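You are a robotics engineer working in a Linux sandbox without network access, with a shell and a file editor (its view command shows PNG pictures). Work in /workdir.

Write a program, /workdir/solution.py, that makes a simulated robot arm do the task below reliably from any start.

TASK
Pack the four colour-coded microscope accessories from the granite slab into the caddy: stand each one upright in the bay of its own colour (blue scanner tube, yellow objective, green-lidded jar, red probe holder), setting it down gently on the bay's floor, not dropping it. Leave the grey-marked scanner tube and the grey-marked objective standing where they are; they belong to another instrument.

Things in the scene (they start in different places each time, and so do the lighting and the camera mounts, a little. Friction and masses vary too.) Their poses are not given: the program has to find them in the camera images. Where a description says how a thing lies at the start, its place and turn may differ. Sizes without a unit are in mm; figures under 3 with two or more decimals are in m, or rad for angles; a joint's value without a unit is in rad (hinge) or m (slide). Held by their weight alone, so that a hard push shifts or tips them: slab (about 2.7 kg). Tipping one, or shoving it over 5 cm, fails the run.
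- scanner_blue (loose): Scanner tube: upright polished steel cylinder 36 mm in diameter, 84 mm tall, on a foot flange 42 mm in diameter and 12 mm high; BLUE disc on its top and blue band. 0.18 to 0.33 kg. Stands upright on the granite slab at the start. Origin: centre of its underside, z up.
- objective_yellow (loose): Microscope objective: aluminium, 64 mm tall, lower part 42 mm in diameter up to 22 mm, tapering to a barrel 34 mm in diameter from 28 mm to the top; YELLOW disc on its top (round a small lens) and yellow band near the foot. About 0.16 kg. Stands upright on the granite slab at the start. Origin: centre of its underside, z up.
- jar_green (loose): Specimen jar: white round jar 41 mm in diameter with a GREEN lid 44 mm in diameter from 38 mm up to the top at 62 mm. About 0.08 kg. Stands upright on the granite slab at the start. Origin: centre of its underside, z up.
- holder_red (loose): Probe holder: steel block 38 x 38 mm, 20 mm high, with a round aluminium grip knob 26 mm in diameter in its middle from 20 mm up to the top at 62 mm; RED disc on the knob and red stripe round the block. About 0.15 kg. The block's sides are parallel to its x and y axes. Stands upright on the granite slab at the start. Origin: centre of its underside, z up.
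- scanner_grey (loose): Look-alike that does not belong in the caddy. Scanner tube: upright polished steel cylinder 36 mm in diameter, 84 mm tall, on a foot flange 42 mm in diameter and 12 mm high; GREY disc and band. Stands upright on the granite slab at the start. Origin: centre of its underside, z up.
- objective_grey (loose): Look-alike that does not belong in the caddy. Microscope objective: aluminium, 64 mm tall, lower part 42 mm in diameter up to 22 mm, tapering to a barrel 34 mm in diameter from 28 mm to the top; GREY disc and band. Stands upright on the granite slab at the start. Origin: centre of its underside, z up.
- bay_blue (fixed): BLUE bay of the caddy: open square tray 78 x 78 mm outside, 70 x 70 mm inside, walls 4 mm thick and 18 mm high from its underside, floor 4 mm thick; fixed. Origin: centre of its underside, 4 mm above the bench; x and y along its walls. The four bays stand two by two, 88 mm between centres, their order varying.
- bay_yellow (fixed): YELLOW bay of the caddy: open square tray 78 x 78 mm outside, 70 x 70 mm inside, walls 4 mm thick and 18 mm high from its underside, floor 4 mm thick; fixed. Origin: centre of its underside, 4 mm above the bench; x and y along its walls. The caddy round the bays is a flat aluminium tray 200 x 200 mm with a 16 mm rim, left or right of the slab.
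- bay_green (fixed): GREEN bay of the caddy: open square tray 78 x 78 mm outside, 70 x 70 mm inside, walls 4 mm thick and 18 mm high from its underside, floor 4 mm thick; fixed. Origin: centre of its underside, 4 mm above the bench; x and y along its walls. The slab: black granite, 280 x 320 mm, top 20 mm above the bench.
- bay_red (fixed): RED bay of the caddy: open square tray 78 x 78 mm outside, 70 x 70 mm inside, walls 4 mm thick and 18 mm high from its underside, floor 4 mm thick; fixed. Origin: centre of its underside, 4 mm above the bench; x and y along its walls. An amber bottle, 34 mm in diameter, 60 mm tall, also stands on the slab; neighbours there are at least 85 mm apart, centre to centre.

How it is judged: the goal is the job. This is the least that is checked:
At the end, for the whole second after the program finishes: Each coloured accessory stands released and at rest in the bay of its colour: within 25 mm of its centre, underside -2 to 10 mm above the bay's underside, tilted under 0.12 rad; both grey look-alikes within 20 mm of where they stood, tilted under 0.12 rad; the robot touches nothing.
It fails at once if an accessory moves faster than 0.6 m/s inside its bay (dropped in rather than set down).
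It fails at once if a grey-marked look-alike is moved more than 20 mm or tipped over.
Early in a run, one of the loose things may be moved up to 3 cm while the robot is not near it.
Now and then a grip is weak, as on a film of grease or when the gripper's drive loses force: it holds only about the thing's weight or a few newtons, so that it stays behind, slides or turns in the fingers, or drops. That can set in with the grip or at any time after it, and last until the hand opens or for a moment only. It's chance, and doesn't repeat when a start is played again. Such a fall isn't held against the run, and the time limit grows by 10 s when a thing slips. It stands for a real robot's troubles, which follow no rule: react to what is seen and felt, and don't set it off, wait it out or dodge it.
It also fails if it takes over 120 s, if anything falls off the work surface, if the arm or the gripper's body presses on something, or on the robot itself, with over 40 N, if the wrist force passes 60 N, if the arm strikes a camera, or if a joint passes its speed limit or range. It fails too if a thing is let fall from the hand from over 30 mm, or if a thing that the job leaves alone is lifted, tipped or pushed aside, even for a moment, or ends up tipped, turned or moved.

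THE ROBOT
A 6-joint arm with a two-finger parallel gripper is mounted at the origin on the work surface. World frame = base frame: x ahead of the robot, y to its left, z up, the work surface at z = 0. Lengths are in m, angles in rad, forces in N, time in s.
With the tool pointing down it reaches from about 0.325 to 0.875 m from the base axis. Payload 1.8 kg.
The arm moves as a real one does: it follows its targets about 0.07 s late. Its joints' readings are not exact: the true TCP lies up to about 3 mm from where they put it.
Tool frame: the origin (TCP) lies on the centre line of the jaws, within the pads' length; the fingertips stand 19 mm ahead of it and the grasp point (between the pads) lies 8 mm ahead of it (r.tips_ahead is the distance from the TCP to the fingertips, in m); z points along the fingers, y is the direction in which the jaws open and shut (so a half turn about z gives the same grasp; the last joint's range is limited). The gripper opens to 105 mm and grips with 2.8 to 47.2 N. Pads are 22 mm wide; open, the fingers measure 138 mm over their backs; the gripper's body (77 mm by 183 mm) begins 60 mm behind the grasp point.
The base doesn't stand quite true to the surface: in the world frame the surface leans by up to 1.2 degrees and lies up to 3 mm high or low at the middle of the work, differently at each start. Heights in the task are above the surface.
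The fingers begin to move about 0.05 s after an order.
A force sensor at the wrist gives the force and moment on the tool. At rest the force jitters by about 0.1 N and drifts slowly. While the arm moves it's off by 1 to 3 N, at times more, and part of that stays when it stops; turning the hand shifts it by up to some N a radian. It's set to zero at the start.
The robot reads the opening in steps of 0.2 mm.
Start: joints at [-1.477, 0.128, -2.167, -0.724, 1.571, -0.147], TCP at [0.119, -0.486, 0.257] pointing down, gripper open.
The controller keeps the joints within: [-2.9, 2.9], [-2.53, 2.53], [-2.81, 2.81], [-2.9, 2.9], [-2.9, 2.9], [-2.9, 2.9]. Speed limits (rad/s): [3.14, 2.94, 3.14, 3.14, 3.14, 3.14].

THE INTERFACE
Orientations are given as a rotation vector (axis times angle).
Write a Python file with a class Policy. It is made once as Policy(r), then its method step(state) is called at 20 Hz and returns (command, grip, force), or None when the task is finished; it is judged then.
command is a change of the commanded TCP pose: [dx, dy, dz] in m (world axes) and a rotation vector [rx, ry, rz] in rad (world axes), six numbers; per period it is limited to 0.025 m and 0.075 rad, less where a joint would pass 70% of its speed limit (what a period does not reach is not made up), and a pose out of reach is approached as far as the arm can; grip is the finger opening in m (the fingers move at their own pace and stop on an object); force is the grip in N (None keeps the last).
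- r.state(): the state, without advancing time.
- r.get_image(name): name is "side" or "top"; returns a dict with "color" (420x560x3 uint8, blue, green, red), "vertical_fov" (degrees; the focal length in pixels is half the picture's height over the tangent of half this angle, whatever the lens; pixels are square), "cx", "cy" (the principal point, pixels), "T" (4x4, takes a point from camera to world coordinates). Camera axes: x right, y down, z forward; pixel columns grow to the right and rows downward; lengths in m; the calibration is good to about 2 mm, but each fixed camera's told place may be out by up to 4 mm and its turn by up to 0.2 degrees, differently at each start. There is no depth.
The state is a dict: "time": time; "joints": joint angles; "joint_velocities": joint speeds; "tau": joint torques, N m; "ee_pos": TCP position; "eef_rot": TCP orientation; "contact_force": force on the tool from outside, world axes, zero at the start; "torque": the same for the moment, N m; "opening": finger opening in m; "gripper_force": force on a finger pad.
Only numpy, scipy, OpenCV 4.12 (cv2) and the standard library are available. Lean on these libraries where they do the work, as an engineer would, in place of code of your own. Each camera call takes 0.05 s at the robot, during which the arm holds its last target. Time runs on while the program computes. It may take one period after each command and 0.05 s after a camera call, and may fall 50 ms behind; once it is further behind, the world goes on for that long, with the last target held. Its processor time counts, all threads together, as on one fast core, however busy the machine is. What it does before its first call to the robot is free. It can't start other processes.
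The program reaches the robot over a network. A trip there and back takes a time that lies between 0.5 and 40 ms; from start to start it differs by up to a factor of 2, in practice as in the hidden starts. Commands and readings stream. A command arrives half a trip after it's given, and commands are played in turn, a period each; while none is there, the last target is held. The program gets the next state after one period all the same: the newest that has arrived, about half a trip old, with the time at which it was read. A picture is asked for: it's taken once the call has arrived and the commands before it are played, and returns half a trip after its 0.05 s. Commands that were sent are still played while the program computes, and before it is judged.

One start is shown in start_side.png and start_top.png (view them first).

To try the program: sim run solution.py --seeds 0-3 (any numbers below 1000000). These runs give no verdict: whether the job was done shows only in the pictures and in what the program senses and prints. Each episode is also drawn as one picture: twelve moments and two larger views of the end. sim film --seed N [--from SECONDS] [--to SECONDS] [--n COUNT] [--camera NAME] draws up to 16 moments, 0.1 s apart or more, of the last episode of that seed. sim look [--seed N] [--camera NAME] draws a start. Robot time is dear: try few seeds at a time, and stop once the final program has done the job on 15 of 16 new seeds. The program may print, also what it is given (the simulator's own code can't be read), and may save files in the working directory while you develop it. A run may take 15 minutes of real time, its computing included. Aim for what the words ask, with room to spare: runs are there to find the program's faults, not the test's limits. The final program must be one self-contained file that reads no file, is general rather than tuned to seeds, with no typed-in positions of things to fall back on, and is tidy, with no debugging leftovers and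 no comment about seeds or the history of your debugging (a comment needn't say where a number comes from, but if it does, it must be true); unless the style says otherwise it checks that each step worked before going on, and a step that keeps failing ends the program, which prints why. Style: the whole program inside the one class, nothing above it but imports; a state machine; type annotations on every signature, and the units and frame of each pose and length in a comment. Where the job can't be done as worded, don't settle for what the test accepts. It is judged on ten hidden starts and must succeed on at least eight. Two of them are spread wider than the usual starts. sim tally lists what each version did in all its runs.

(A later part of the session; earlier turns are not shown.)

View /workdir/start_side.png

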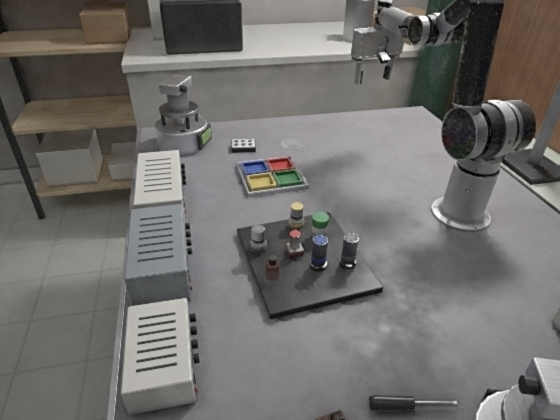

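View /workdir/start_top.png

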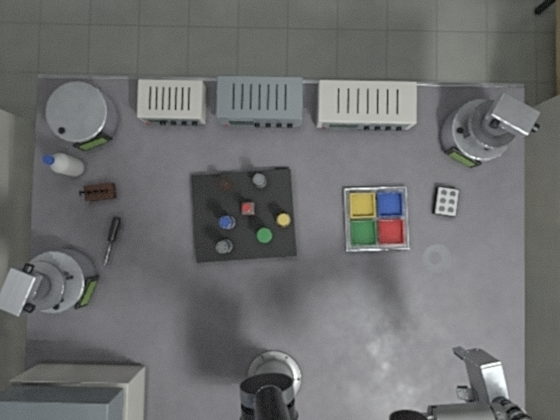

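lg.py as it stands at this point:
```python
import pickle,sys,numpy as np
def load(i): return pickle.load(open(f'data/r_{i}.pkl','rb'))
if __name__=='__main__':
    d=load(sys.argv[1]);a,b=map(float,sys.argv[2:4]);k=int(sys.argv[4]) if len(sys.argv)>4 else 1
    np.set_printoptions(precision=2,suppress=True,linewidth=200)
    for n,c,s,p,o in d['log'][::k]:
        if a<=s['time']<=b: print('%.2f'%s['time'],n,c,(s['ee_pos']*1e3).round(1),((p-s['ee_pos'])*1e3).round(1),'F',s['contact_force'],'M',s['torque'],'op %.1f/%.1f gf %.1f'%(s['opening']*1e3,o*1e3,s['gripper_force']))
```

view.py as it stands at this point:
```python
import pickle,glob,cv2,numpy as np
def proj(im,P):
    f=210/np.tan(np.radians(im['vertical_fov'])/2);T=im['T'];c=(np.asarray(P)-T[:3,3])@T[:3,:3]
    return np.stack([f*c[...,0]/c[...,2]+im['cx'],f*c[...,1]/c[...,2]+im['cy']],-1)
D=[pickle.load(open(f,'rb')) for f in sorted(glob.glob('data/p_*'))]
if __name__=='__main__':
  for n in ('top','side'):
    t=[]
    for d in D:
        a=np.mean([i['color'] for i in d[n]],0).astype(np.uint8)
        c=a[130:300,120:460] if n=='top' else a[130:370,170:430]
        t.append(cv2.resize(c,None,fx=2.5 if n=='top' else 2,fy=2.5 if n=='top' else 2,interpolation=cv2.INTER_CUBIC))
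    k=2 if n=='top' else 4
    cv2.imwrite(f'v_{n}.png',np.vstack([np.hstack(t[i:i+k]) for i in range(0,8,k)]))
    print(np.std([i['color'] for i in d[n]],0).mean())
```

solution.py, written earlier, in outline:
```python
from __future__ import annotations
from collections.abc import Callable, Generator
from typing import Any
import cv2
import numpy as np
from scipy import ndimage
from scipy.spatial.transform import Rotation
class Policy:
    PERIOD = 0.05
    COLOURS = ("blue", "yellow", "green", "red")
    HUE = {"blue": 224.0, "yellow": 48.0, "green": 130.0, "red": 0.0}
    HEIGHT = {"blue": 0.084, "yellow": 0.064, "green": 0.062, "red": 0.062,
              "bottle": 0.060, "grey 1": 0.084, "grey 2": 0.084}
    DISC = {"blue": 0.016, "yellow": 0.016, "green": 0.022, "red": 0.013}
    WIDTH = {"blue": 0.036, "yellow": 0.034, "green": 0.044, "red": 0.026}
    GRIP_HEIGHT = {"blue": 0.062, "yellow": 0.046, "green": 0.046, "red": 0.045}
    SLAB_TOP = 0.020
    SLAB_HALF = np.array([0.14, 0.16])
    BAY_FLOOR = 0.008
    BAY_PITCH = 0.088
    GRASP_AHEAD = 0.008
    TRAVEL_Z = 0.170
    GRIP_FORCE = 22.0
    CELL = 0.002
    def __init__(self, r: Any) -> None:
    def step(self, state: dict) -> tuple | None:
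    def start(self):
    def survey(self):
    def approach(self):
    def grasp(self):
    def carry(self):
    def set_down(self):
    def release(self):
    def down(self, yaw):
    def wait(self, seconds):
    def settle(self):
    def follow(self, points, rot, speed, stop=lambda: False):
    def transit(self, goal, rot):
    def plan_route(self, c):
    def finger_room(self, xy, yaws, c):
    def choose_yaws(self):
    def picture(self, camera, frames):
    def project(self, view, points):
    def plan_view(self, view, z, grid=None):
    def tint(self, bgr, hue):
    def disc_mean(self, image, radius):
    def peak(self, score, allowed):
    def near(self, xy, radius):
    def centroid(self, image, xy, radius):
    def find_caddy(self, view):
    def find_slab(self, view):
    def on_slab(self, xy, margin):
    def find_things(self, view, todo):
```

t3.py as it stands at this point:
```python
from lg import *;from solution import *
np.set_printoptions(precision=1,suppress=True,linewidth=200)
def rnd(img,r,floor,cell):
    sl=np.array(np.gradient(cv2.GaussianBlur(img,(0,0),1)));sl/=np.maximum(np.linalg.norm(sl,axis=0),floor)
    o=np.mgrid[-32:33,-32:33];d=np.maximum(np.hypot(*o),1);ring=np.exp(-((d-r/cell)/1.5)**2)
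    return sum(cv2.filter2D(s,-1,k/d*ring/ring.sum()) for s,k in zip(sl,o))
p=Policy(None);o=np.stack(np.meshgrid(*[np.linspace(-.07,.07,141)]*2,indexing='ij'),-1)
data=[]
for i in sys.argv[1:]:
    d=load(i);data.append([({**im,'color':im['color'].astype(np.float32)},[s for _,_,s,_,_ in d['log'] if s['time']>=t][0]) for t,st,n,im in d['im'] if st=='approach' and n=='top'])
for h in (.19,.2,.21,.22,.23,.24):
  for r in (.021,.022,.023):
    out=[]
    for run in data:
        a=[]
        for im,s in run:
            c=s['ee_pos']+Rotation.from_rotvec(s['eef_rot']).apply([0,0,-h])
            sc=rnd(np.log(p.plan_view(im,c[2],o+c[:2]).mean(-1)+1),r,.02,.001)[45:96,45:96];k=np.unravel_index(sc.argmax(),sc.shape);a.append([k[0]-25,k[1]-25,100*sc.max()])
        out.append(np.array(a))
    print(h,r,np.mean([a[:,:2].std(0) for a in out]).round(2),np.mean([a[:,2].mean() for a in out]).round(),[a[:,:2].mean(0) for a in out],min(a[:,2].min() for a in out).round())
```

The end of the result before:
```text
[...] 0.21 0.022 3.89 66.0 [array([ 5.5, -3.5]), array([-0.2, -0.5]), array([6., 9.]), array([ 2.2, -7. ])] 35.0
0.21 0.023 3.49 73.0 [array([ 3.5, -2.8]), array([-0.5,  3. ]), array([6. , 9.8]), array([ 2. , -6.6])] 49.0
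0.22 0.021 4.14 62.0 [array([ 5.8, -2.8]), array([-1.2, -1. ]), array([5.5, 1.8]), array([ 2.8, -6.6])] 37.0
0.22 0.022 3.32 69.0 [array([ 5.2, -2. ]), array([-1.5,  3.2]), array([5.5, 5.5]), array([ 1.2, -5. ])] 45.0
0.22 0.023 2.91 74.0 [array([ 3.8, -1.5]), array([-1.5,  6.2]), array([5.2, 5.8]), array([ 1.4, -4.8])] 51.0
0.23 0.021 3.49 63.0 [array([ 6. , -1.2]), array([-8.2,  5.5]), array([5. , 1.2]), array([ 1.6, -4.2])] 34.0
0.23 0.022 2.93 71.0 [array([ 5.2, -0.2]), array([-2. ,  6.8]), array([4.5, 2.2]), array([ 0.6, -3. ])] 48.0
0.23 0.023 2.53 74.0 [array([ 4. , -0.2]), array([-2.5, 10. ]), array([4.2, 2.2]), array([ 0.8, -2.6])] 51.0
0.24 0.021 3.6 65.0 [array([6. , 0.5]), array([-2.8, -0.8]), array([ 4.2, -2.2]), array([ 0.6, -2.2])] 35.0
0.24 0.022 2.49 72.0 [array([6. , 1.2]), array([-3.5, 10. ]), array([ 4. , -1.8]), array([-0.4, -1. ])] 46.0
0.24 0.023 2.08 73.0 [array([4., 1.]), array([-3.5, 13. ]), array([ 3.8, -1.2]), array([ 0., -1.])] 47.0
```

```bash
cd /workdir; sed -i 's/for h in (.19,.2,.21,.22,.23,.24)/for h in (.235,.245,.255,.265,.275)/; s/for r in (.021,.022,.023)/for r in (.022,.023,.024)/' t3.py; echo "    if h==.255 and r==.023: print(*out,sep='\n')" >> t3.py; python3 t3.py 4597458913 4597457695 4597484170 4597622910
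```

```text
0.235 0.022 2.73 71.0 [array([5.5, 0.2]), array([-2.8,  8.5]), array([4.2, 0.5]), array([ 0.2, -2. ])] 48.0
0.235 0.023 2.24 73.0 [array([4. , 0.2]), array([-3. , 11.2]), array([4. , 0.5]), array([ 0.6, -1.8])] 50.0
0.235 0.024 2.6 71.0 [array([3. , 0.2]), array([-3.2, 11. ]), array([ 4.2, -1.8]), array([ 0.8, -2. ])] 48.0
0.245 0.022 2.53 72.0 [array([4.5, 2. ]), array([-4., 11.]), array([ 3.8, -3.2]), array([-0.4,  0. ])] 42.0
0.245 0.023 2.23 72.0 [array([4.2, 1.5]), array([-4.2, 14.2]), array([ 3.8, -4.8]), array([-0.2,  0. ])] 45.0
0.245 0.024 2.43 69.0 [array([3.5, 2.8]), array([-4.8, 14. ]), array([ 3.8, -5.2]), array([0., 0.])] 44.0
0.255 0.022 1.67 72.0 [array([4.5, 3.2]), array([-4., 16.]), array([ 3., -7.]), array([-1.2,  1.8])] 36.0
0.255 0.023 2.22 71.0 [array([4.5, 3. ]), array([-5.5, 17.2]), array([ 3. , -7.8]), array([-0.6,  2. ])] 38.0
[[ 4.   2.  63.4]
 [ 2.   2.  67.6]
 [ 5.   6.  91.1]
 [ 7.   2.  69. ]]
[[-13.   25.   37.8]
 [ -2.   14.   74.2]
 [ -4.   13.   52.7]
 [ -3.   17.   87.2]]
[[  3.  -11.   57. ]
 [  2.   -4.   71.3]
 [  3.   -8.   71.2]
 [  4.   -8.   82.1]]
[[ 0.   0.  70.9]
 [ 0.   4.  71.5]
 [-1.   3.  86.8]
 [-1.   1.  82.9]
 [-1.   2.  83. ]]
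0.255 0.024 2.58 68.0 [array([3.5, 4. ]), array([-6.2, 17. ]), array([ 3. , -8.8]), array([-1.6,  3.2])] 39.0
0.265 0.022 4.16 73.0 [array([4.8, 4.8]), array([ 3. , 13.8]), array([  2.2, -10.5]), array([-1.8,  4. ])] 40.0
0.265 0.023 3.8 70.0 [array([4.2, 4.5]), array([ 2.5, 13.5]), array([  2.2, -13. ]), array([-1.4,  3.8])] 36.0
0.265 0.024 4.39 66.0 [array([3.8, 5.5]), array([ 1.2, 12.8]), array([  2. , -12.5]), array([-2.6,  5. ])] 36.0
0.275 0.022 5.16 72.0 [array([4.8, 6. ]), array([ 2.2, 15.5]), array([  1.5, -15.8]), array([-2.6,  6. ])] 40.0
0.275 0.023 4.52 69.0 [array([4.8, 7. ]), array([ 0.8, 16.5]), array([  1.8, -16.2]), array([-2.2,  5.6])] 36.0
0.275 0.024 9.73 64.0 [array([4., 7.]), array([1. , 9.5]), array([ 7.2, -6. ]), array([-4.2,  7.6])] 43.0
```

```bash
cd /workdir; cp solution.py v1.py; cat > solution.py <<'E'
from __future__ import annotations

from collections.abc import Callable, Generator
from typing import Any

import cv2
import numpy as np
from scipy.spatial import ConvexHull
from scipy.spatial.transform import Rotation


class Policy:
    """Packs the four colour-coded accessories into the bays of their colours.

    A state machine. Each state is a generator that yields once per control period and
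    returns the name of the next state:

        map -> survey -> approach -> grasp -> carry -> set_down -> retreat -> survey ...
        carry -> rescue -> set_down     the grip goes weak: put the item down nearby
        any step that did not work -> retreat -> survey -> done | failed

    Lengths are in m, angles in rad, forces in N and times in s unless a comment says
    otherwise. Positions are in the world frame. A "spot" is the world xyz of the centre
    of a thing's underside; a "yaw" is a turn about world z; a "view" is a camera picture
    with its calibration.
    """

    PERIOD = 0.05
    COLOURS = ("blue", "yellow", "green", "red")
    HUE = {"blue": 224.0, "yellow": 48.0, "green": 130.0, "red": 0.0, "bottle": 15.0}  # degrees

    # Heights above a thing's underside, m. Both look-alikes count as the taller one.
    HEIGHT = {"blue": 0.084, "yellow": 0.064, "green": 0.062, "red": 0.062,
              "bottle": 0.060, "grey 1": 0.084, "grey 2": 0.084}
    GRIP_HEIGHT = {"blue": 0.063, "yellow": 0.046, "green": 0.046, "red": 0.046}
    # Diameter where an item is gripped, radius of its coloured top, and of any thing's outline, m.
    WIDTH = {"blue": 0.036, "yellow": 0.034, "green": 0.044, "red": 0.026}
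    DISC = {"blue": 0.016, "yellow": 0.016, "green": 0.022, "red": 0.013}
    RADIUS = 0.022

    # World heights of the surfaces, m; half sizes and spacing in the slab's or caddy's own axes, m.
    SLAB_TOP = 0.020
    BAY_FLOOR = 0.008
    SLAB_HALF = (0.140, 0.160)
    CADDY_HALF = (0.100, 0.100)
    BAY_PITCH = 0.088

    # The hand, tool frame, m.
    GRASP_AHEAD = 0.008  # from the TCP to the grasp point
    BODY_BEHIND = 0.060  # from the grasp point to the gripper's body
    BODY_HALF = (0.065, 0.092)  # along x (with its bracket) and y
    FINGER_HALF_WIDTH = 0.013
    FINGER_THICKNESS = 0.017
    JAW_GAP = 0.015  # between each open pad and the item

    TRAVEL_Z = 0.180  # world height of the TCP when the hand travels empty, m
    CARRY_GAP = 0.028  # under a carried item, m
    PASSING = 0.074  # centre distance at which a carried item may pass beside a thing, m
    GRIP_FORCE = 22.0
    CELL = 0.002  # side of a cell in a plan view, m
    UPRIGHT_SCORE = 0.76  # least score, out of 1, of an item seen standing upright
    MAX_TRIES = 5  # per item

    def __init__(self, r: Any) -> None:
        self.r = r
        self.states = {"map": self.map, "survey": self.survey, "approach": self.approach,
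                       "grasp": self.grasp, "carry": self.carry, "rescue": self.rescue,
                       "set_down": self.set_down, "retreat": self.retreat}
        self.state = "map"
        self.action = self.map()
        self.now: dict[str, Any] = {}

        # Wanted and last sent TCP pose (world, m), and the wanted finger opening (m).
        self.pos = self.sent_pos = np.zeros(3)
        self.rot = self.sent_rot = Rotation.identity()
        self.opening = 0.105

        # The scene as the top camera places it: world xy (m), yaws (rad) and spots (m).
        self.slab, self.slab_yaw = np.zeros(2), 0.0
        self.caddy, self.caddy_yaw = np.zeros(2), 0.0
        self.bays: dict[str, np.ndarray] = {}
        self.spots: dict[str, np.ndarray] = {}
        self.views: dict[str, dict[str, Any]] = {}

        # Where the top camera sees a point less where the arm finds it (world xy, m), and its
        # covariance (m^2); how far the bay floors were felt above BAY_FLOOR (m).
        self.bias, self.bias_cov = np.zeros(2), 0.004 ** 2 * np.eye(2)
        self.floor_level: float | None = None

        # The item in hand: its route (spots, m), where it is to stand (spot, m), tool yaws (rad).
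        self.item = ""
        self.route = np.zeros((0, 3))
        self.landing = np.zeros(3)
        self.pick_yaw = self.place_yaw = 0.0
        self.slipped = False
        self.seated: set[str] = set()
        self.tries = dict.fromkeys(self.COLOURS, 0)
        self.trouble = ""

    def step(self, state: dict[str, Any]) -> tuple[np.ndarray, float, float] | None:
        """Run the current state for one period; the command is a world pose change (m, rad)."""
        self.now = state
        while self.state in self.states:
            try:
                next(self.action)
            except StopIteration as end:
                self.state = end.value
                if self.state in self.states:
                    self.action = self.states[self.state]()
            else:
                command = np.r_[self.pos - self.sent_pos, (self.rot * self.sent_rot.inv()).as_rotvec()]
                self.sent_pos, self.sent_rot = self.pos, self.rot
                return command, self.opening, self.GRIP_FORCE
        return None

    # ------------------------------------------------------------------ states

    def map(self) -> Generator[None, None, str]:
        """Find the caddy and the slab, which do not move."""
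        self.adopt_measured_pose()
        for _ in range(3):
            view = self.picture("top")
            found = self.find_caddy(view) and self.find_slab(view)
            yield
            if found:
                return "survey"
        return self.give_up("the caddy or the slab cannot be made out")

    def survey(self) -> Generator[None, None, str]:
        """Look at everything, check the last placement and plan the next one."""
        for _ in range(3):
            self.views = {camera: self.picture(camera) for camera in ("top", "side")}
            missing = self.find_items() or self.find_bystanders()
            yield
            if not missing:
                break
        else:
            return self.give_up(f"not seen standing upright: {', '.join(missing)}")

        for colour in sorted(self.seated):
            error = self.spots[colour][:2] - self.bays[colour]  # world xy, m
            if np.linalg.norm(error) > 0.020:
                self.seated.remove(colour)
                self.report(f"{colour} is not in the middle of its bay")
            elif colour == self.item:
                print(f"{self.now['time']:5.1f} s  {colour} packed, "
                      f"{1000 * np.linalg.norm(error):.0f} mm from the centre of its bay")
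                if not self.slipped:
                    self.learn_bias(error)
        if len(self.seated) == len(self.COLOURS):
            print("Done: all four accessories stand in their bays.")
            return "done"

        plans = {c: self.plan_route(c) for c in self.COLOURS if c not in self.seated}
        for self.item in sorted(plans, key=lambda c: plans[c][0]):
            self.route = plans[self.item][1]
            if self.choose_yaws():
                break
        else:
            return self.give_up(f"no room for the fingers at {', '.join(plans)}")
        self.tries[self.item] += 1
        if self.tries[self.item] > self.MAX_TRIES:
            return self.give_up(f"{self.item} failed {self.MAX_TRIES} times; last: {self.trouble}")
        self.slipped = False
        yield
        return "approach"

    def approach(self) -> Generator[None, None, str]:
        """Hover over the item and make sure that the scene is still as surveyed."""
        self.opening = self.WIDTH[self.item] + 2 * self.JAW_GAP
        hover = np.r_[self.tcp_at(self.spots[self.item])[:2], self.TRAVEL_Z]
        yield from self.transit(hover, self.pick_yaw)
        if not (yield from self.settle()):
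            return self.report(f"the arm did not arrive over {self.item}")
        shifts = self.shifts_since_survey()
        yield
        moved = [name for name, shift in shifts.items() if shift > 0.005]
        if moved or self.item not in shifts:
            return self.report(f"{', '.join(moved) or self.item} no longer where it was seen")
        return "grasp"

    def grasp(self) -> Generator[None, None, str]:
        """Lower the open fingers round the item and close them slowly."""
        goal = self.tcp_at(self.spots[self.item])
        tips_clear = self.spots[self.item][2] + self.HEIGHT[self.item] + self.r.tips_ahead + 0.010
        for z, speed in ((tips_clear, 0.12), (goal[2], 0.05)):
            if not (yield from self.follow(np.r_[goal[:2], z], self.rot, speed, self.bump_guard())):
                self.pos = self.now["ee_pos"] + [0, 0, 0.003]
                return self.report(f"the fingers met something above {self.item}")
        yield from self.wait(0.15)

        width = self.WIDTH[self.item]
        for _ in range(3):
            while self.opening > width - 0.004:
                self.opening -= 0.002
                yield
            self.opening = width - 0.014
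            yield from self.wait(0.3)
            if abs(self.now["opening"] - width) > 0.004:
                return self.report(f"the fingers did not close on {self.item}")
            if not self.grip_weak():
                return "carry"
            self.report(f"weak grip on {self.item}, gripping again")
            self.opening = width + 0.016
            yield from self.wait(0.4)
        return "retreat"

    def carry(self) -> Generator[None, None, str]:
        """Lift the item and take it along its route, feeling the grip all the way."""
        path = self.tcp_at(self.route)
        held = ((yield from self.follow(path[0], self.rot, 0.10, self.grip_weak))
                and (yield from self.wait(0.15, self.grip_weak))
                and (yield from self.follow(path, self.down(self.place_yaw), 0.15, self.grip_weak)))
        self.landing = np.r_[self.bays[self.item], self.BAY_FLOOR]
        return "set_down" if held else "rescue"

    def rescue(self) -> Generator[None, None, str]:
        """The grip is failing: go to the nearest place on the route where the item can stand."""
        self.slipped = True
        self.report(f"the grip on {self.item} is failing")
        path = self.tcp_at(self.route)
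        along = self.path_lengths(path[:, :2])
        here = int(np.argmin(np.linalg.norm(path[:, :2] - self.pos[:2], axis=1)))
        there = int(np.argmin(np.where(self.can_stand(self.route[:, :2]), np.abs(along - along[here]), np.inf)))
        self.landing = np.r_[self.route[there, :2], self.ground(self.route[there, :2])]
        if there == here:
            self.pos = np.r_[path[here, :2], min(self.pos[2], self.now["ee_pos"][2] + 0.005)]
        elif not self.grip_empty():
            leg = path[here + 1:there + 1] if there > here else path[there:here][::-1]
            ends = {0: self.down(self.pick_yaw), len(path) - 1: self.down(self.place_yaw)}
            yield from self.follow(leg, ends.get(there, self.rot), 0.15, self.grip_empty)
        return "set_down"

    def set_down(self) -> Generator[None, None, str]:
        """Lower the item until the wrist feels it stand, then let go."""
        in_bay = np.linalg.norm(self.landing[:2] - self.bays[self.item]) < 0.001
        level = self.floor_level if in_bay else None
        nominal = self.tcp_at(self.landing)[2]
        expected = nominal + (level or 0.0)  # world height of the TCP at touchdown, m
        if not self.slipped:
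            yield from self.wait(0.2, self.grip_weak)

        touched = False
        lift = [self.now["contact_force"][2]] * 8
        while not touched and not self.grip_empty():
            self.slipped |= self.grip_weak()
            above = self.pos[2] - expected
            if above < (-0.014 if level is None and not self.slipped else -0.007):
                break
            # An item that has slid in the fingers lands early, so the fast part ends well above.
            speed = (0.12 if above > 0.045 else 0.012 if above < 0.010
                     else 0.05 if self.grip_weak() else 0.025)
            self.pos = self.pos - [0, 0, speed * self.PERIOD]
            yield
            lift.append(self.now["contact_force"][2])
            free = np.median(lift[-9:-3])
            if above < 0.045 and lift[-1] - free > 3.0:
                self.pos = np.r_[self.pos[:2], max(self.pos[2], self.now["ee_pos"][2] - 0.0003)]
                yield from self.wait(0.25)
                touched = self.now["contact_force"][2] - free > 2.0

        self.spots[self.item] = np.r_[self.now["ee_pos"][:2] + self.bias, self.landing[2]]
        early = self.now["ee_pos"][2] - expected
        if self.grip_empty():
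            self.report(f"{self.item} slid out of the fingers")
        elif in_bay and early > 0.011:
            self.report(f"{self.item} landed {1000 * early:.0f} mm early and will be set down again")
        elif in_bay:
            self.seated.add(self.item)
            if touched and not self.slipped and level is None:
                self.floor_level = self.now["ee_pos"][2] - nominal
        return "retreat"

    def retreat(self) -> Generator[None, None, str]:
        """Open the hand, rise straight up and move out of the cameras' way."""
        self.opening = self.WIDTH[self.item] + 2 * self.JAW_GAP
        yield from self.wait(1.0, lambda: self.now["opening"] > self.opening - 0.003)
        if self.now["opening"] < self.opening - 0.010:
            return self.give_up("the hand does not open")
        yield from self.follow(np.r_[self.pos[:2], max(self.pos[2], self.TRAVEL_Z)], self.rot, 0.20)
        bearing = np.copysign(0.9, self.caddy[1] - self.slab[1])
        yield from self.transit(np.r_[0.36 * np.cos(bearing), 0.36 * np.sin(bearing), 0.21], bearing)
        yield from self.settle()
        return "survey"

    def report(self, trouble: str) -> str:
        """Note a step that did not work; returns the state that recovers from it."""
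        self.trouble = trouble
        print(f"{self.now['time']:5.1f} s  {trouble}")
        return "retreat"

    def give_up(self, reason: str) -> str:
        print(f"Stopped: {reason}.")
        return "failed"

    # ------------------------------------------------------------------ motion and touch

    def down(self, yaw: float) -> Rotation:
        """World orientation of the tool pointing down with its x axis at this yaw."""
        return Rotation.from_euler("xz", [np.pi, yaw])

    def tcp_at(self, spot: np.ndarray) -> np.ndarray:
        """World TCP position(s), m, for holding the current item at the spot(s)."""
        return spot + np.r_[-self.bias, self.GRIP_HEIGHT[self.item] + self.GRASP_AHEAD]

    def adopt_measured_pose(self) -> None:
        self.pos = self.sent_pos = np.array(self.now["ee_pos"])
        self.rot = self.sent_rot = Rotation.from_rotvec(self.now["eef_rot"])

    def grip_weak(self) -> bool:
        return self.now["gripper_force"] < 0.5 * self.GRIP_FORCE or self.grip_empty()

    def grip_empty(self) -> bool:
        return self.now["opening"] < self.WIDTH[self.item] - 0.007

    def bump_guard(self) -> Callable[[], bool]:
        """A test that turns true once the wrist force has left its present value."""
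        start = np.array(self.now["contact_force"])
        return lambda: bool(np.linalg.norm(self.now["contact_force"] - start) > 7.0)

    def wait(self, seconds: float, stop: Callable[[], bool] = bool) -> Generator[None, None, bool]:
        """Hold still; False if cut short by `stop`."""
        for _ in range(round(seconds / self.PERIOD)):
            yield
            if stop():
                return False
        return True

    def settle(self) -> Generator[None, None, bool]:
        """Let the arm catch up; False if it stays short of the wanted pose."""
        yield from self.wait(0.15)
        if (yield from self.wait(1.0, lambda: np.linalg.norm(self.now["ee_pos"] - self.pos) < 0.004)):
            self.adopt_measured_pose()
            return False
        return True

    def path_lengths(self, path: np.ndarray) -> np.ndarray:
        """Strictly rising distance along a path at each of its points, m."""
        return np.r_[0, np.cumsum(np.linalg.norm(np.diff(path, axis=0), axis=1) + 1e-9)]

    def follow(self, points: np.ndarray, rot: Rotation, speed: float,
               stop: Callable[[], bool] = bool) -> Generator[None, None, bool]:
        """Move the TCP through world points (m) at a speed (m/s), turning to `rot`; False if stopped."""
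        path = np.vstack([self.pos, points])
        along = self.path_lengths(path)
        start, turn = self.rot, (rot * self.rot.inv()).as_rotvec()
        # The turn about z is taken relative to the arm, so that the wrist never winds up.
        ends = np.array([start.as_matrix()[:2, 0], rot.as_matrix()[:2, 0]]) @ [1, 1j]
        places = path[[0, -1], :2] @ [1, 1j]
        spin = np.diff(np.angle(ends / places) + np.angle(places))[0]
        lean = (rot * (Rotation.from_rotvec([0, 0, spin]) * start).inv()).as_rotvec()
        cruise = int(max(along[-1] / speed, abs(spin) / 1.1) / self.PERIOD) + 1
        pace = np.convolve(np.ones(cruise), np.hanning(9)[1:-1])
        for share in np.cumsum(pace) / pace.sum():
            self.pos = np.array([np.interp(share * along[-1], along, axis) for axis in path.T])
            self.rot = Rotation.from_rotvec(share * lean) * Rotation.from_rotvec([0, 0, share * spin]) * start
            yield
            if stop():
                return False
        return True

    def transit(self, goal: np.ndarray, yaw: float) -> Generator[None, None, None]:
        """Swing the empty hand round the base to a world position (m) and yaw."""
        ends = [(np.hypot(p[0], p[1]), np.arctan2(p[1], p[0]), p[2]) for p in (self.pos, goal)]
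        radius, bearing, z = np.linspace(*ends, 30).T
        yield from self.follow(np.c_[radius * np.cos(bearing), radius * np.sin(bearing), z], self.down(yaw), 0.40)

    def learn_bias(self, error: np.ndarray) -> None:
        """Kalman update of the camera's bias from a placing error (world xy, m).

        The jaws centre an item along the tool's y axis only; along x it keeps the offset at
        which it was picked, and that offset turns with the hand.
        """
        kept = np.outer(self.axes(self.place_yaw)[:, 0], self.axes(self.pick_yaw)[:, 0])
        effect = np.eye(2) - kept
        gain = self.bias_cov @ effect.T @ np.linalg.inv(effect @ self.bias_cov @ effect.T + 0.003 ** 2 * np.eye(2))
        self.bias = self.bias + gain @ error
        self.bias_cov = (np.eye(2) - gain @ effect) @ self.bias_cov

    # ------------------------------------------------------------------ planning

    def axes(self, yaw: float) -> np.ndarray:
        """The world directions, as columns, of x and y axes turned by a yaw."""
        return np.array([[np.cos(yaw), -np.sin(yaw)], [np.sin(yaw), np.cos(yaw)]])

    def outside_box(self, xy: np.ndarray, centre: np.ndarray, yaw: float, half: tuple[float, float]) -> np.ndarray:
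        """Distance (m) of world points from a turned rectangle; negative inside it."""
        excess = np.abs((xy - centre) @ self.axes(yaw)) - half
        x, y = excess[..., 0], excess[..., 1]
        return np.hypot(x.clip(0), y.clip(0)) + np.minimum(np.maximum(x, y), 0)

    def outside_slab(self, xy: np.ndarray) -> np.ndarray:
        return self.outside_box(xy, self.slab, self.slab_yaw, self.SLAB_HALF)

    def outside_caddy(self, xy: np.ndarray) -> np.ndarray:
        return self.outside_box(xy, self.caddy, self.caddy_yaw, self.CADDY_HALF)

    def ground(self, xy: np.ndarray) -> np.ndarray:
        """World height (m) at which a thing stands at world points xy."""
        return np.where(self.outside_slab(xy) < 0, self.SLAB_TOP,
                        np.where(self.outside_caddy(xy) < 0, self.BAY_FLOOR, 0.0))

    def uneven(self, xy: np.ndarray) -> np.ndarray:
        """Whether an item at world points xy (m) is over the slab's edge or the caddy."""
        return (np.abs(self.outside_slab(xy)) < 0.026) | (self.outside_caddy(xy) < 0.032)

    def obstacles(self, item: str) -> tuple[np.ndarray, np.ndarray]:
        """World xy and world height of the top (m) of every thing but this item."""
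        tops = np.array([spot + [0, 0, self.HEIGHT[name]] for name, spot in self.spots.items() if name != item])
        return tops[:, :2], tops[:, 2]

    def can_stand(self, route: np.ndarray) -> np.ndarray:
        """At which points of a route (world xy, m) the current item can be set down."""
        centres, tops = self.obstacles(self.item)
        body = self.ground(route) + self.GRIP_HEIGHT[self.item] + self.BODY_BEHIND
        needed = np.where(tops > body[:, None] - 0.018, 0.135, 0.085)
        clear = (np.linalg.norm(route[:, None] - centres, axis=-1) > needed).all(1) & ~self.uneven(route)
        clear[[0, -1]] = True
        return clear

    def plan_route(self, item: str) -> tuple[float, np.ndarray]:
        """Cost and spots (m) of the best of a family of Bezier curves from an item to its bay.

        The item is carried low and beside the other things where there is room, else over them.
        """
        start, goal = self.spots[item][:2], self.bays[item]
        ring = np.array([self.axes(yaw)[:, 0] for yaw in np.arange(12) * np.pi / 6])
        handles = np.vstack([[0, 0], 0.12 * ring, 0.26 * ring])
        t = np.linspace(0, 1, 50)[:, None]
        curves = ((1 - t) ** 3 * start + 3 * t * (1 - t) ** 2 * (start + handles)[:, None, None]
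                  + t ** 3 * goal + 3 * t ** 2 * (1 - t) * (goal + handles)[None, :, None]).reshape(-1, len(t), 2)

        centres, tops = self.obstacles(item)
        gaps = np.linalg.norm(curves[:, :, None] - centres, axis=-1)
        climb = np.where(gaps < self.PASSING, tops - self.SLAB_TOP, 0).max(-1)
        crowding = (np.clip(1 - gaps / 0.11, 0, 1) ** 2).sum(-1)
        signs = np.array([[1, 1], [1, -1], [-1, 1], [-1, -1]])
        hull = ConvexHull(np.vstack([self.slab + signs * self.SLAB_HALF @ self.axes(self.slab_yaw).T,
                                     self.caddy + signs * self.CADDY_HALF @ self.axes(self.caddy_yaw).T]))
        astray = (((curves @ hull.equations[:, :2].T + hull.equations[:, 2]).max(-1) > 0.01)
                  | (np.linalg.norm(curves, axis=-1) < 0.345))
        steps = np.linalg.norm(np.gradient(curves, axis=1), axis=-1)
        cost = (steps * (1 + 15 * climb + 25 * crowding + self.uneven(curves) + 100 * astray)).sum(-1)
        cost += 5 * climb.max(-1)

        best = int(np.argmin(cost))
        height = self.SLAB_TOP + self.CARRY_GAP + climb[best]
        # The first lift takes the fingertips above the item's top, in case it stays behind.
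        height[0] = max(height[0], self.spots[item][2] + 0.046)
        along = self.path_lengths(curves[best])
        apart = np.clip(np.abs(along[:, None] - along) - 0.012, 0, None)
        return float(cost[best]), np.c_[curves[best], (height - 1.2 * apart).max(-1)]

    def room(self, spot: np.ndarray, yaw: float) -> float:
        """Least gap (m) between the other things and the open hand round the item at a spot."""
        centres, tops = self.obstacles(self.item)
        reach = self.WIDTH[self.item] / 2 + self.JAW_GAP + self.FINGER_THICKNESS
        fingers = self.outside_box(centres, spot[:2], yaw, (self.FINGER_HALF_WIDTH, reach))
        tall = tops > spot[2] + self.GRIP_HEIGHT[self.item] + self.BODY_BEHIND - 0.018
        body = self.outside_box(centres[tall], spot[:2], yaw, self.BODY_HALF)
        return float(np.r_[fingers, body].min()) - self.RADIUS

    def choose_yaws(self) -> bool:
        """Choose the hand's yaw at the item and at its bay; False if either is too crowded."""
        spot, bay = self.spots[self.item], np.r_[self.bays[self.item], self.BAY_FLOOR]
        turns = np.radians(np.arange(-90, 91, 5))
        radial, bay_radial = np.arctan2(spot[1], spot[0]), np.arctan2(bay[1], bay[0])
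        self.pick_yaw = max(radial + turns,
                            key=lambda yaw: min(self.room(spot, yaw), 0.035) - 0.004 * abs(yaw - radial))
        yaws = bay_radial + turns
        if self.item == "red":  # its square block is set parallel to the bay's walls
            yaws = self.pick_yaw + self.caddy_yaw - self.holder_yaw() + np.arange(-4, 5) * np.pi / 2
            yaws = yaws[np.abs(yaws - bay_radial) < 1.7]
        self.place_yaw = max(yaws, key=lambda yaw: min(self.room(bay, yaw), 0.025) - 0.01 * abs(yaw - self.pick_yaw))
        bay_free = np.linalg.norm(self.obstacles(self.item)[0] - bay[:2], axis=1).min() > 0.06
        return bool(bay_free and min(self.room(spot, self.pick_yaw), self.room(bay, self.place_yaw)) > 0.004)

    # ------------------------------------------------------------------ image tools

    def picture(self, camera: str, frames: int = 2) -> dict[str, Any]:
        """A view averaged over some frames."""
        shots = [self.r.get_image(camera) for _ in range(frames)]
        return {**shots[0], "color": np.mean([shot["color"] for shot in shots], 0, dtype=np.float32)}

    def window(self, centre: np.ndarray, half: float) -> np.ndarray:
        """A square grid of world xy (m) round a centre."""
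        ticks = np.arange(-round(half / self.CELL), round(half / self.CELL) + 1) * self.CELL
        return np.stack(np.meshgrid(centre[0] + ticks, centre[1] + ticks, indexing="ij"), -1)

    def plan_view(self, view: dict[str, Any], grid: np.ndarray, z: float | np.ndarray) -> np.ndarray:
        """The picture resampled on a grid of world xy at world height z (m)."""
        focal = view["color"].shape[0] / 2 / np.tan(np.radians(view["vertical_fov"]) / 2)  # pixels
        world = np.dstack([grid, np.broadcast_to(z, grid.shape[:2])])
        local = (world - view["T"][:3, 3]) @ view["T"][:3, :3]  # camera frame, m
        pixels = focal * local[..., :2] / local[..., 2:] + [view["cx"], view["cy"]]
        return cv2.remap(view["color"], pixels.astype(np.float32), None, cv2.INTER_LINEAR)

    def tint(self, image: np.ndarray, name: str) -> np.ndarray:
        """How strongly each pixel shows a thing's hue, in grey levels."""
        hsv = cv2.cvtColor(image, cv2.COLOR_BGR2HSV)
        off = np.abs((hsv[..., 0] - self.HUE[name] + 180) % 360 - 180)
        return hsv[..., 1] * hsv[..., 2] * np.clip(2 - off / 15, 0, 1)

    def disc_mean(self, image: np.ndarray, radius: float) -> np.ndarray:
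        """A plan view averaged over discs of a radius (m)."""
        kernel = np.clip(radius / self.CELL + 0.5 - np.hypot(*np.mgrid[-12:13, -12:13]), 0, 1)
        return cv2.filter2D(image, -1, kernel / kernel.sum())

    def roundness(self, image: np.ndarray, radius: float, clear_slope: float) -> np.ndarray:
        """Up to 1 where a plan view falls off outwards all round a circle of a radius (m)."""
        slopes = np.array(np.gradient(cv2.GaussianBlur(image, (0, 0), 1)))
        slopes /= np.maximum(np.linalg.norm(slopes, axis=0), clear_slope)
        offsets = np.mgrid[-15:16, -15:16]
        distance = np.maximum(np.hypot(*offsets), 1)
        ring = np.exp(-((distance - radius / self.CELL) / 1.2) ** 2)
        return -sum(cv2.filter2D(slope, -1, offset / distance * ring / ring.sum())
                    for slope, offset in zip(slopes, offsets))

    def within(self, grid: np.ndarray, xy: np.ndarray, radius: float) -> np.ndarray:
        """The cells of a grid within a radius (m) of a world xy."""
        return (grid[:, :1, 0] - xy[0]) ** 2 + (grid[:1, :, 1] - xy[1]) ** 2 < radius ** 2

    def peak(self, grid: np.ndarray, score: np.ndarray, allowed: np.ndarray) -> tuple[np.ndarray, float]:
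        """World xy (m) and value of the best allowed score."""
        score = np.where(allowed, score, -np.inf)
        cell = np.unravel_index(np.argmax(score), score.shape)
        return grid[cell].copy(), float(score[cell])

    def centroid(self, grid: np.ndarray, image: np.ndarray, xy: np.ndarray, radius: float) -> np.ndarray:
        """World xy (m) of the middle of the bright patch that lies within a radius (m) of xy."""
        for _ in range(3):
            inside = self.within(grid, xy, radius)
            weight = np.clip(image[inside] / (np.percentile(image[inside], 85) + 1e-6) - 0.35, 1e-6, 0.45)
            xy = weight @ grid[inside] / weight.sum()
        return xy

    # ------------------------------------------------------------------ finding things

    def find_caddy(self, view: dict[str, Any]) -> bool:
        """Fit the two-by-two pattern to the four large patches of colour."""
        grid = self.window(view["T"][:2, 3], 0.64)
        plan = self.plan_view(view, grid, 0.016)
        tints = [self.tint(plan, colour) for colour in self.COLOURS]
        fills = [cv2.blur((tint > 18).astype(np.float32), (39, 39)) for tint in tints]
        together = np.min([cv2.dilate(fill, np.ones((75, 75))) for fill in fills], 0)
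        rough, _ = self.peak(grid, together, np.linalg.norm(grid, axis=-1) < 0.9)
        seen = []
        for tint, fill in zip(tints, fills):
            xy, _ = self.peak(grid, fill, self.within(grid, rough, 0.15))
            even = np.minimum(tint, 0.8 * np.median(tint[self.within(grid, xy, 0.03)]))
            seen.append(self.centroid(grid, even, xy, 0.062))
        self.caddy = np.mean(seen, 0)
        spokes = (seen - self.caddy) @ [1, 1j]
        diagonal = np.angle(np.mean(spokes ** 4)) / 4
        quarters = np.round((np.angle(spokes) - diagonal) / (np.pi / 2))
        fitted = self.BAY_PITCH / np.sqrt(2) * np.exp(1j * (diagonal + quarters * np.pi / 2))
        self.bays = {colour: self.caddy + [s.real, s.imag] for colour, s in zip(self.COLOURS, fitted)}
        self.caddy_yaw = diagonal - np.pi / 4
        return bool(np.abs(fitted - spokes).max() < 0.008)

    def find_slab(self, view: dict[str, Any]) -> bool:
        """Fit the slab's outline to the edges of the large dark patch beside the caddy."""
        grid = self.window(self.caddy, 0.75)
        grey = cv2.GaussianBlur(self.plan_view(view, grid, self.SLAB_TOP).max(-1), (0, 0), 1)
        dark = (grey < 0.75 * np.median(grey[self.within(grid, self.caddy, 0.3)])) & (grey > 0)
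        beside = self.within(grid, self.caddy, 0.6) & (np.abs(grid[..., 0] - self.caddy[0]) < 0.2)
        rough, _ = self.peak(grid, cv2.blur(dark.astype(np.float32), (120, 120)), beside)

        shade = np.log(grey + 1)
        pivot = ((rough - grid[0, 0]) / self.CELL)[::-1]  # cells: column, row
        h, w = (round(half / self.CELL) for half in self.SLAB_HALF)
        i, j = np.ogrid[90:171, 90:171]
        best = -np.inf
        for degrees in np.arange(0, 180, 1.5):
            warp = cv2.getRotationMatrix2D(tuple(pivot), degrees, 1)
            warp[:, 2] += 130 - pivot
            turned = cv2.warpAffine(shade, warp, (261, 261))
            along_x = cv2.blur(np.clip(cv2.Sobel(turned, -1, 0, 1) / 0.4, -1, 1), (2 * w + 1, 1))
            along_y = cv2.blur(np.clip(cv2.Sobel(turned, -1, 1, 0) / 0.4, -1, 1), (1, 2 * h + 1))
            edges = (along_x[i + h, j] - along_x[i - h, j] + along_y[i, j + w] - along_y[i, j - w]) / 4
            _, score, _, (column, row) = cv2.minMaxLoc(edges)
            if score > best:
                cell = cv2.invertAffineTransform(warp) @ [column + 90, row + 90, 1]
                best, self.slab, self.slab_yaw = score, grid[0, 0] + cell[::-1] * self.CELL, -np.radians(degrees)
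        return best > 0.45

    def find_upright(self, item: str, centre: np.ndarray, radius: float) -> tuple[np.ndarray, float]:
        """Best spot (m) and its score for an item standing within a radius (m) of a world xy.

        An upright item shows both cameras a round patch of its colour at the height of its top.
        """
        grid = self.window(centre, radius + 0.05)
        z = self.ground(grid) + self.HEIGHT[item]
        scores, colour = {}, {}
        for camera, view in self.views.items():
            plan = self.plan_view(view, grid, z)
            tint, bright = self.tint(plan, item), plan.max(-1)
            shape = np.maximum(self.roundness(np.log(bright + 1), self.DISC[item], 0.02),
                               self.roundness(tint, self.DISC[item], 2.0))
            scores[camera] = shape * np.clip(self.disc_mean(tint, 0.7 * self.DISC[item]) / 32, 0, 1)
            colour[camera] = tint * bright
        # The two cameras disagree most along the side camera's line of sight.
        sight = self.views["side"]["T"][:2, 2]
        offsets = self.window(np.zeros(2), 0.024) @ self.axes(np.arctan2(sight[1], sight[0]))
        slack = np.linalg.norm(offsets / [0.024, 0.014], axis=-1) <= 1
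        score = (scores["top"] + cv2.dilate(scores["side"], slack.astype(np.uint8))) / 2
        xy, best = self.peak(grid, score, self.within(grid, centre, radius))
        if self.outside_caddy(xy) > 0.01:
            xy = self.centroid(grid, colour["top"], xy, self.DISC[item] + 0.005)
        return np.r_[xy, self.ground(xy)], best

    def find_items(self) -> list[str]:
        """Update the accessories' spots; returns those that are not seen upright."""
        missing = []
        for colour in self.COLOURS:
            searches = ([(self.spots[colour][:2], radius) for radius in (0.05, 0.25)]
                        if colour in self.spots else [(self.slab, 0.21)])
            for centre, radius in searches:
                spot, score = self.find_upright(colour, centre, radius)
                if score > self.UPRIGHT_SCORE:
                    self.spots[colour] = spot
                    break
            else:
                missing.append(colour)
        return missing

    def find_bystanders(self) -> list[str]:
        """Update the spots of the bottle and the look-alikes; returns those that are not seen."""
        grid = self.window(self.slab, 0.25)
        free = self.outside_slab(grid) < -0.005
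        for colour in self.COLOURS:
            free &= ~self.within(grid, self.spots[colour], 0.040)
        # The bottle is found by its amber shoulder, the look-alikes by their bright round tops.
        shoulders, tops = (self.plan_view(self.views["top"], grid, self.SLAB_TOP + z) for z in (0.040, 0.074))
        amber = self.disc_mean(self.tint(shoulders, "bottle"), 0.017)
        round_top = self.roundness(np.log(tops.mean(-1) + 1), 0.017, 0.04)
        missing = []
        for name, score, least in (("bottle", amber, 3.0), ("grey 1", round_top, 0.4), ("grey 2", round_top, 0.4)):
            xy, best = self.peak(grid, score, free)
            free &= ~self.within(grid, xy, 0.042)
            if best > least:
                self.spots[name] = np.r_[xy, self.SLAB_TOP]
            elif name not in self.spots:
                missing.append(name)
        return missing

    def shifts_since_survey(self) -> dict[str, float]:
        """How far (m) each thing that the hand does not hide has moved since the survey."""
        shifts: dict[str, float] = {}
        for camera, before in self.views.items():
            after = self.picture(camera, 1)
            for name, spot in self.spots.items():
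                z = spot[2] + self.HEIGHT[name]
                patch = self.plan_view(before, self.window(spot, 0.028), z)
                match = cv2.matchTemplate(self.plan_view(after, self.window(spot, 0.064), z),
                                          patch, cv2.TM_CCOEFF_NORMED)
                _, likeness, _, cell = cv2.minMaxLoc(match)
                shift = self.CELL * float(np.linalg.norm(np.subtract(cell, len(match) // 2)))
                if likeness > (0.55 if shift <= 0.005 else 0.85):
                    shifts[name] = min(shift, shifts.get(name, np.inf))
        return shifts

    def holder_yaw(self) -> float:
        """Yaw of the holder's square block, give or take quarter turns, from its edges."""
        spot, view = self.spots["red"], self.views["top"]
        offsets = self.window(np.zeros(2), 0.064) / 2  # world xy from the block's centre, m
        grey = self.plan_view(view, spot[:2] + offsets, spot[2] + 0.020).max(-1)
        along_x, along_y = np.gradient(cv2.GaussianBlur(grey, (0, 0), 1))
        eye = view["T"][:3, 3]
        knob = (spot[:2] - eye[:2]) * 0.042 / (eye[2] - spot[2] - self.HEIGHT["red"])
        rim = (self.within(offsets, np.zeros(2), 0.030) & ~self.within(offsets, np.zeros(2), 0.015)
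               & ~self.within(offsets, knob, 0.017))
        edges = (along_x + 1j * along_y)[rim]
        return float(np.angle(np.sum(edges ** 4 / (np.abs(edges) ** 2 + 1e-6))) / 4)
E
sed -i 's/s\.o\.name/s.o.state/; s/(s\.name,/(s.state,/' wrap.txt
cat > t4.py <<'E'
from lg import *;from solution import *;from view import D;import time
np.set_printoptions(precision=1,suppress=True,linewidth=200)
F=lambda x:{**x[0],'color':np.mean([a['color'] for a in x],0,dtype=np.float32)}
for d in D:
    p=Policy(None);p.views={n:F(d[n][:2]) for n in ('top','side')};t=time.time()
    a=p.find_caddy(p.views['top']),p.find_slab(p.views['top']);t1=time.time();b=p.find_items(),p.find_bystanders();t2=time.time()
    print(a,b,p.slab*1e3,[round(p.find_upright(c,p.slab,.21)[1],2) for c in p.COLOURS],'empty',[round(p.find_upright(c,p.bays[c],.06)[1],2) for c in p.COLOURS],end=' ');t3=time.time()
    pl=[p.plan_route(c) for c in p.COLOURS];print([(round(c,2),int(r[:,2].max()*1e3)) for c,r in pl],'%.2f %.2f %.2f'%(t1-t,t2-t1,time.time()-t3))
for i in sys.argv[1:]:
    d=load(i);p=Policy(None);G=lambda st,n:[x[3] for x in d['im'] if x[1]==st and x[2]==n]
    v=F(G('start','top'));p.find_caddy(v);p.find_slab(v)
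    for k,(ht,hs) in enumerate(zip(G('approach','top'),G('approach','side'))):
        p.views={n:F(G('survey',n)[2*k:2*k+2]) for n in ('top','side')}
        for c in p.COLOURS: p.spots[c]=p.find_upright(c,(p.slab+p.caddy)/2,.4)[0]
        p.find_bystanders();p.picture=lambda n,f:F([ht if n=='top' else hs])
        it=[c for t,c in [(s['time'],c) for n,c,s,_,_ in d['log'] if n=='grasp'] if t>[x[0] for x in d['im'] if x[1]=='approach' and x[2]=='top'][k]][0]
        s=p.shifts_since_survey();print(it,it in s,{k:round(v*1e3) for k,v in s.items()})
E
python3 t4.py 4597458913 4597457695 4597484170 4597622910
```

```text
(True, True) ([], []) [ 533.2 -156.6] [0.99, 1.0, 0.96, 0.99] empty [0.33, 0.51, 0.54, 0.47] [(2.57, 132), (1.08, 108), (3.67, 132), (0.62, 66)] 0.47 0.46 0.08
(True, True) ([], []) [ 550.6 -309.5] [0.99, 0.99, 0.98, 0.98] empty [0.37, 0.53, 0.57, 0.63] [(1.35, 110), (3.74, 132), (1.09, 132), (1.92, 110)] 0.45 0.42 0.08
(True, True) ([], []) [482.6 278.3] [1.0, 1.0, 0.97, 1.0] empty [0.31, 0.46, 0.37, 0.61] [(1.19, 66), (2.95, 132), (0.57, 66), (0.61, 66)] 0.39 0.43 0.07
(True, True) ([], []) [ 451.  -166.2] [0.99, 0.99, 0.93, 0.99] empty [0.37, 0.54, 0.6, 0.53] [(0.42, 66), (3.51, 132), (2.79, 132), (0.57, 66)] 0.43 0.43 0.08
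(True, True) ([], []) [ 499.7 -191. ] [0.99, 1.0, 0.95, 0.99] empty [0.45, 0.54, 0.56, 0.53] [(2.98, 110), (2.37, 132), (0.5, 66), (2.16, 110)] 0.40 0.44 0.08
(True, True) ([], []) [553.3 148.6] [1.0, 1.0, 1.0, 1.0] empty [0.32, 0.5, 0.39, 0.61] [(2.44, 132), (2.26, 132), (2.71, 132), (2.99, 132)] 0.40 0.45 0.08
(True, True) ([], []) [546.4  97. ] [1.0, 1.0, 0.99, 1.0] empty [0.28, 0.54, 0.38, 0.53] [(2.68, 112), (2.09, 110), (1.96, 108), (0.69, 66)] 0.42 0.46 0.08
(True, True) ([], []) [ 543.6 -269.7] [0.99, 1.0, 0.93, 0.99] empty [0.44, 0.47, 0.58, 0.51] [(0.97, 132), (2.33, 132), (2.62, 132), (0.63, 66)] 0.42 0.46 0.08
blue True {'yellow': 0, 'green': 0, 'red': 0, 'grey 1': 0, 'grey 2': 0, 'blue': 0, 'bottle': 0}
red True {'blue': 0, 'yellow': 0, 'green': 0, 'bottle': 0, 'grey 2': 0, 'red': 0, 'grey 1': 0}
yellow True {'blue': 0, 'green': 0, 'red': 0, 'bottle': 0, 'grey 1': 0, 'grey 2': 0, 'yellow': 0}
green True {'blue': 0, 'yellow': 0, 'red': 0, 'bottle': 0, 'grey 1': 0, 'grey 2': 0, 'green': 0}
green True {'yellow': 0, 'grey 1': 0, 'grey 2': 0, 'blue': 2, 'green': 0, 'red': 0, 'bottle': 0}
red True {'blue': 0, 'green': 0, 'grey 2': 0, 'yellow': 2, 'red': 0, 'bottle': 0, 'grey 1': 4}
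blue True {'yellow': 0, 'green': 0, 'red': 0, 'grey 1': 0, 'blue': 0, 'bottle': 0}
yellow True {'blue': 0, 'yellow': 0, 'green': 0, 'red': 0, 'bottle': 0, 'grey 1': 4, 'grey 2': 0}
green True {'blue': 0, 'yellow': 0, 'grey 2': 0, 'green': 0, 'red': 0, 'bottle': 0, 'grey 1': 0}
red True {'yellow': 0, 'green': 0, 'red': 0, 'grey 2': 0, 'blue': 0, 'bottle': 0, 'grey 1': 0}
blue True {'green': 0, 'red': 0, 'bottle': 2, 'blue': 0, 'yellow': 0, 'grey 1': 0, 'grey 2': 0}
yellow True {'blue': 0, 'yellow': 0, 'green': 0, 'red': 0, 'bottle': 2, 'grey 1': 0, 'grey 2': 0}
red True {'blue': 0, 'yellow': 0, 'green': 0, 'grey 2': 0, 'red': 0, 'bottle': 2, 'grey 1': 0}
yellow True {'blue': 0, 'green': 0, 'red': 0, 'grey 1': 0, 'grey 2': 0, 'yellow': 0, 'bottle': 2}
blue True {'yellow': 0, 'red': 0, 'grey 1': 0, 'grey 2': 0, 'blue': 0, 'green': 2, 'bottle': 0}
green True {'blue': 0, 'yellow': 0, 'red': 0, 'grey 1': 0, 'grey 2': 0, 'green': 0, 'bottle': 0}
green True {'blue': 0, 'yellow': 0, 'red': 0, 'grey 1': 0, 'grey 2': 0, 'green': 0, 'bottle': 0}
```

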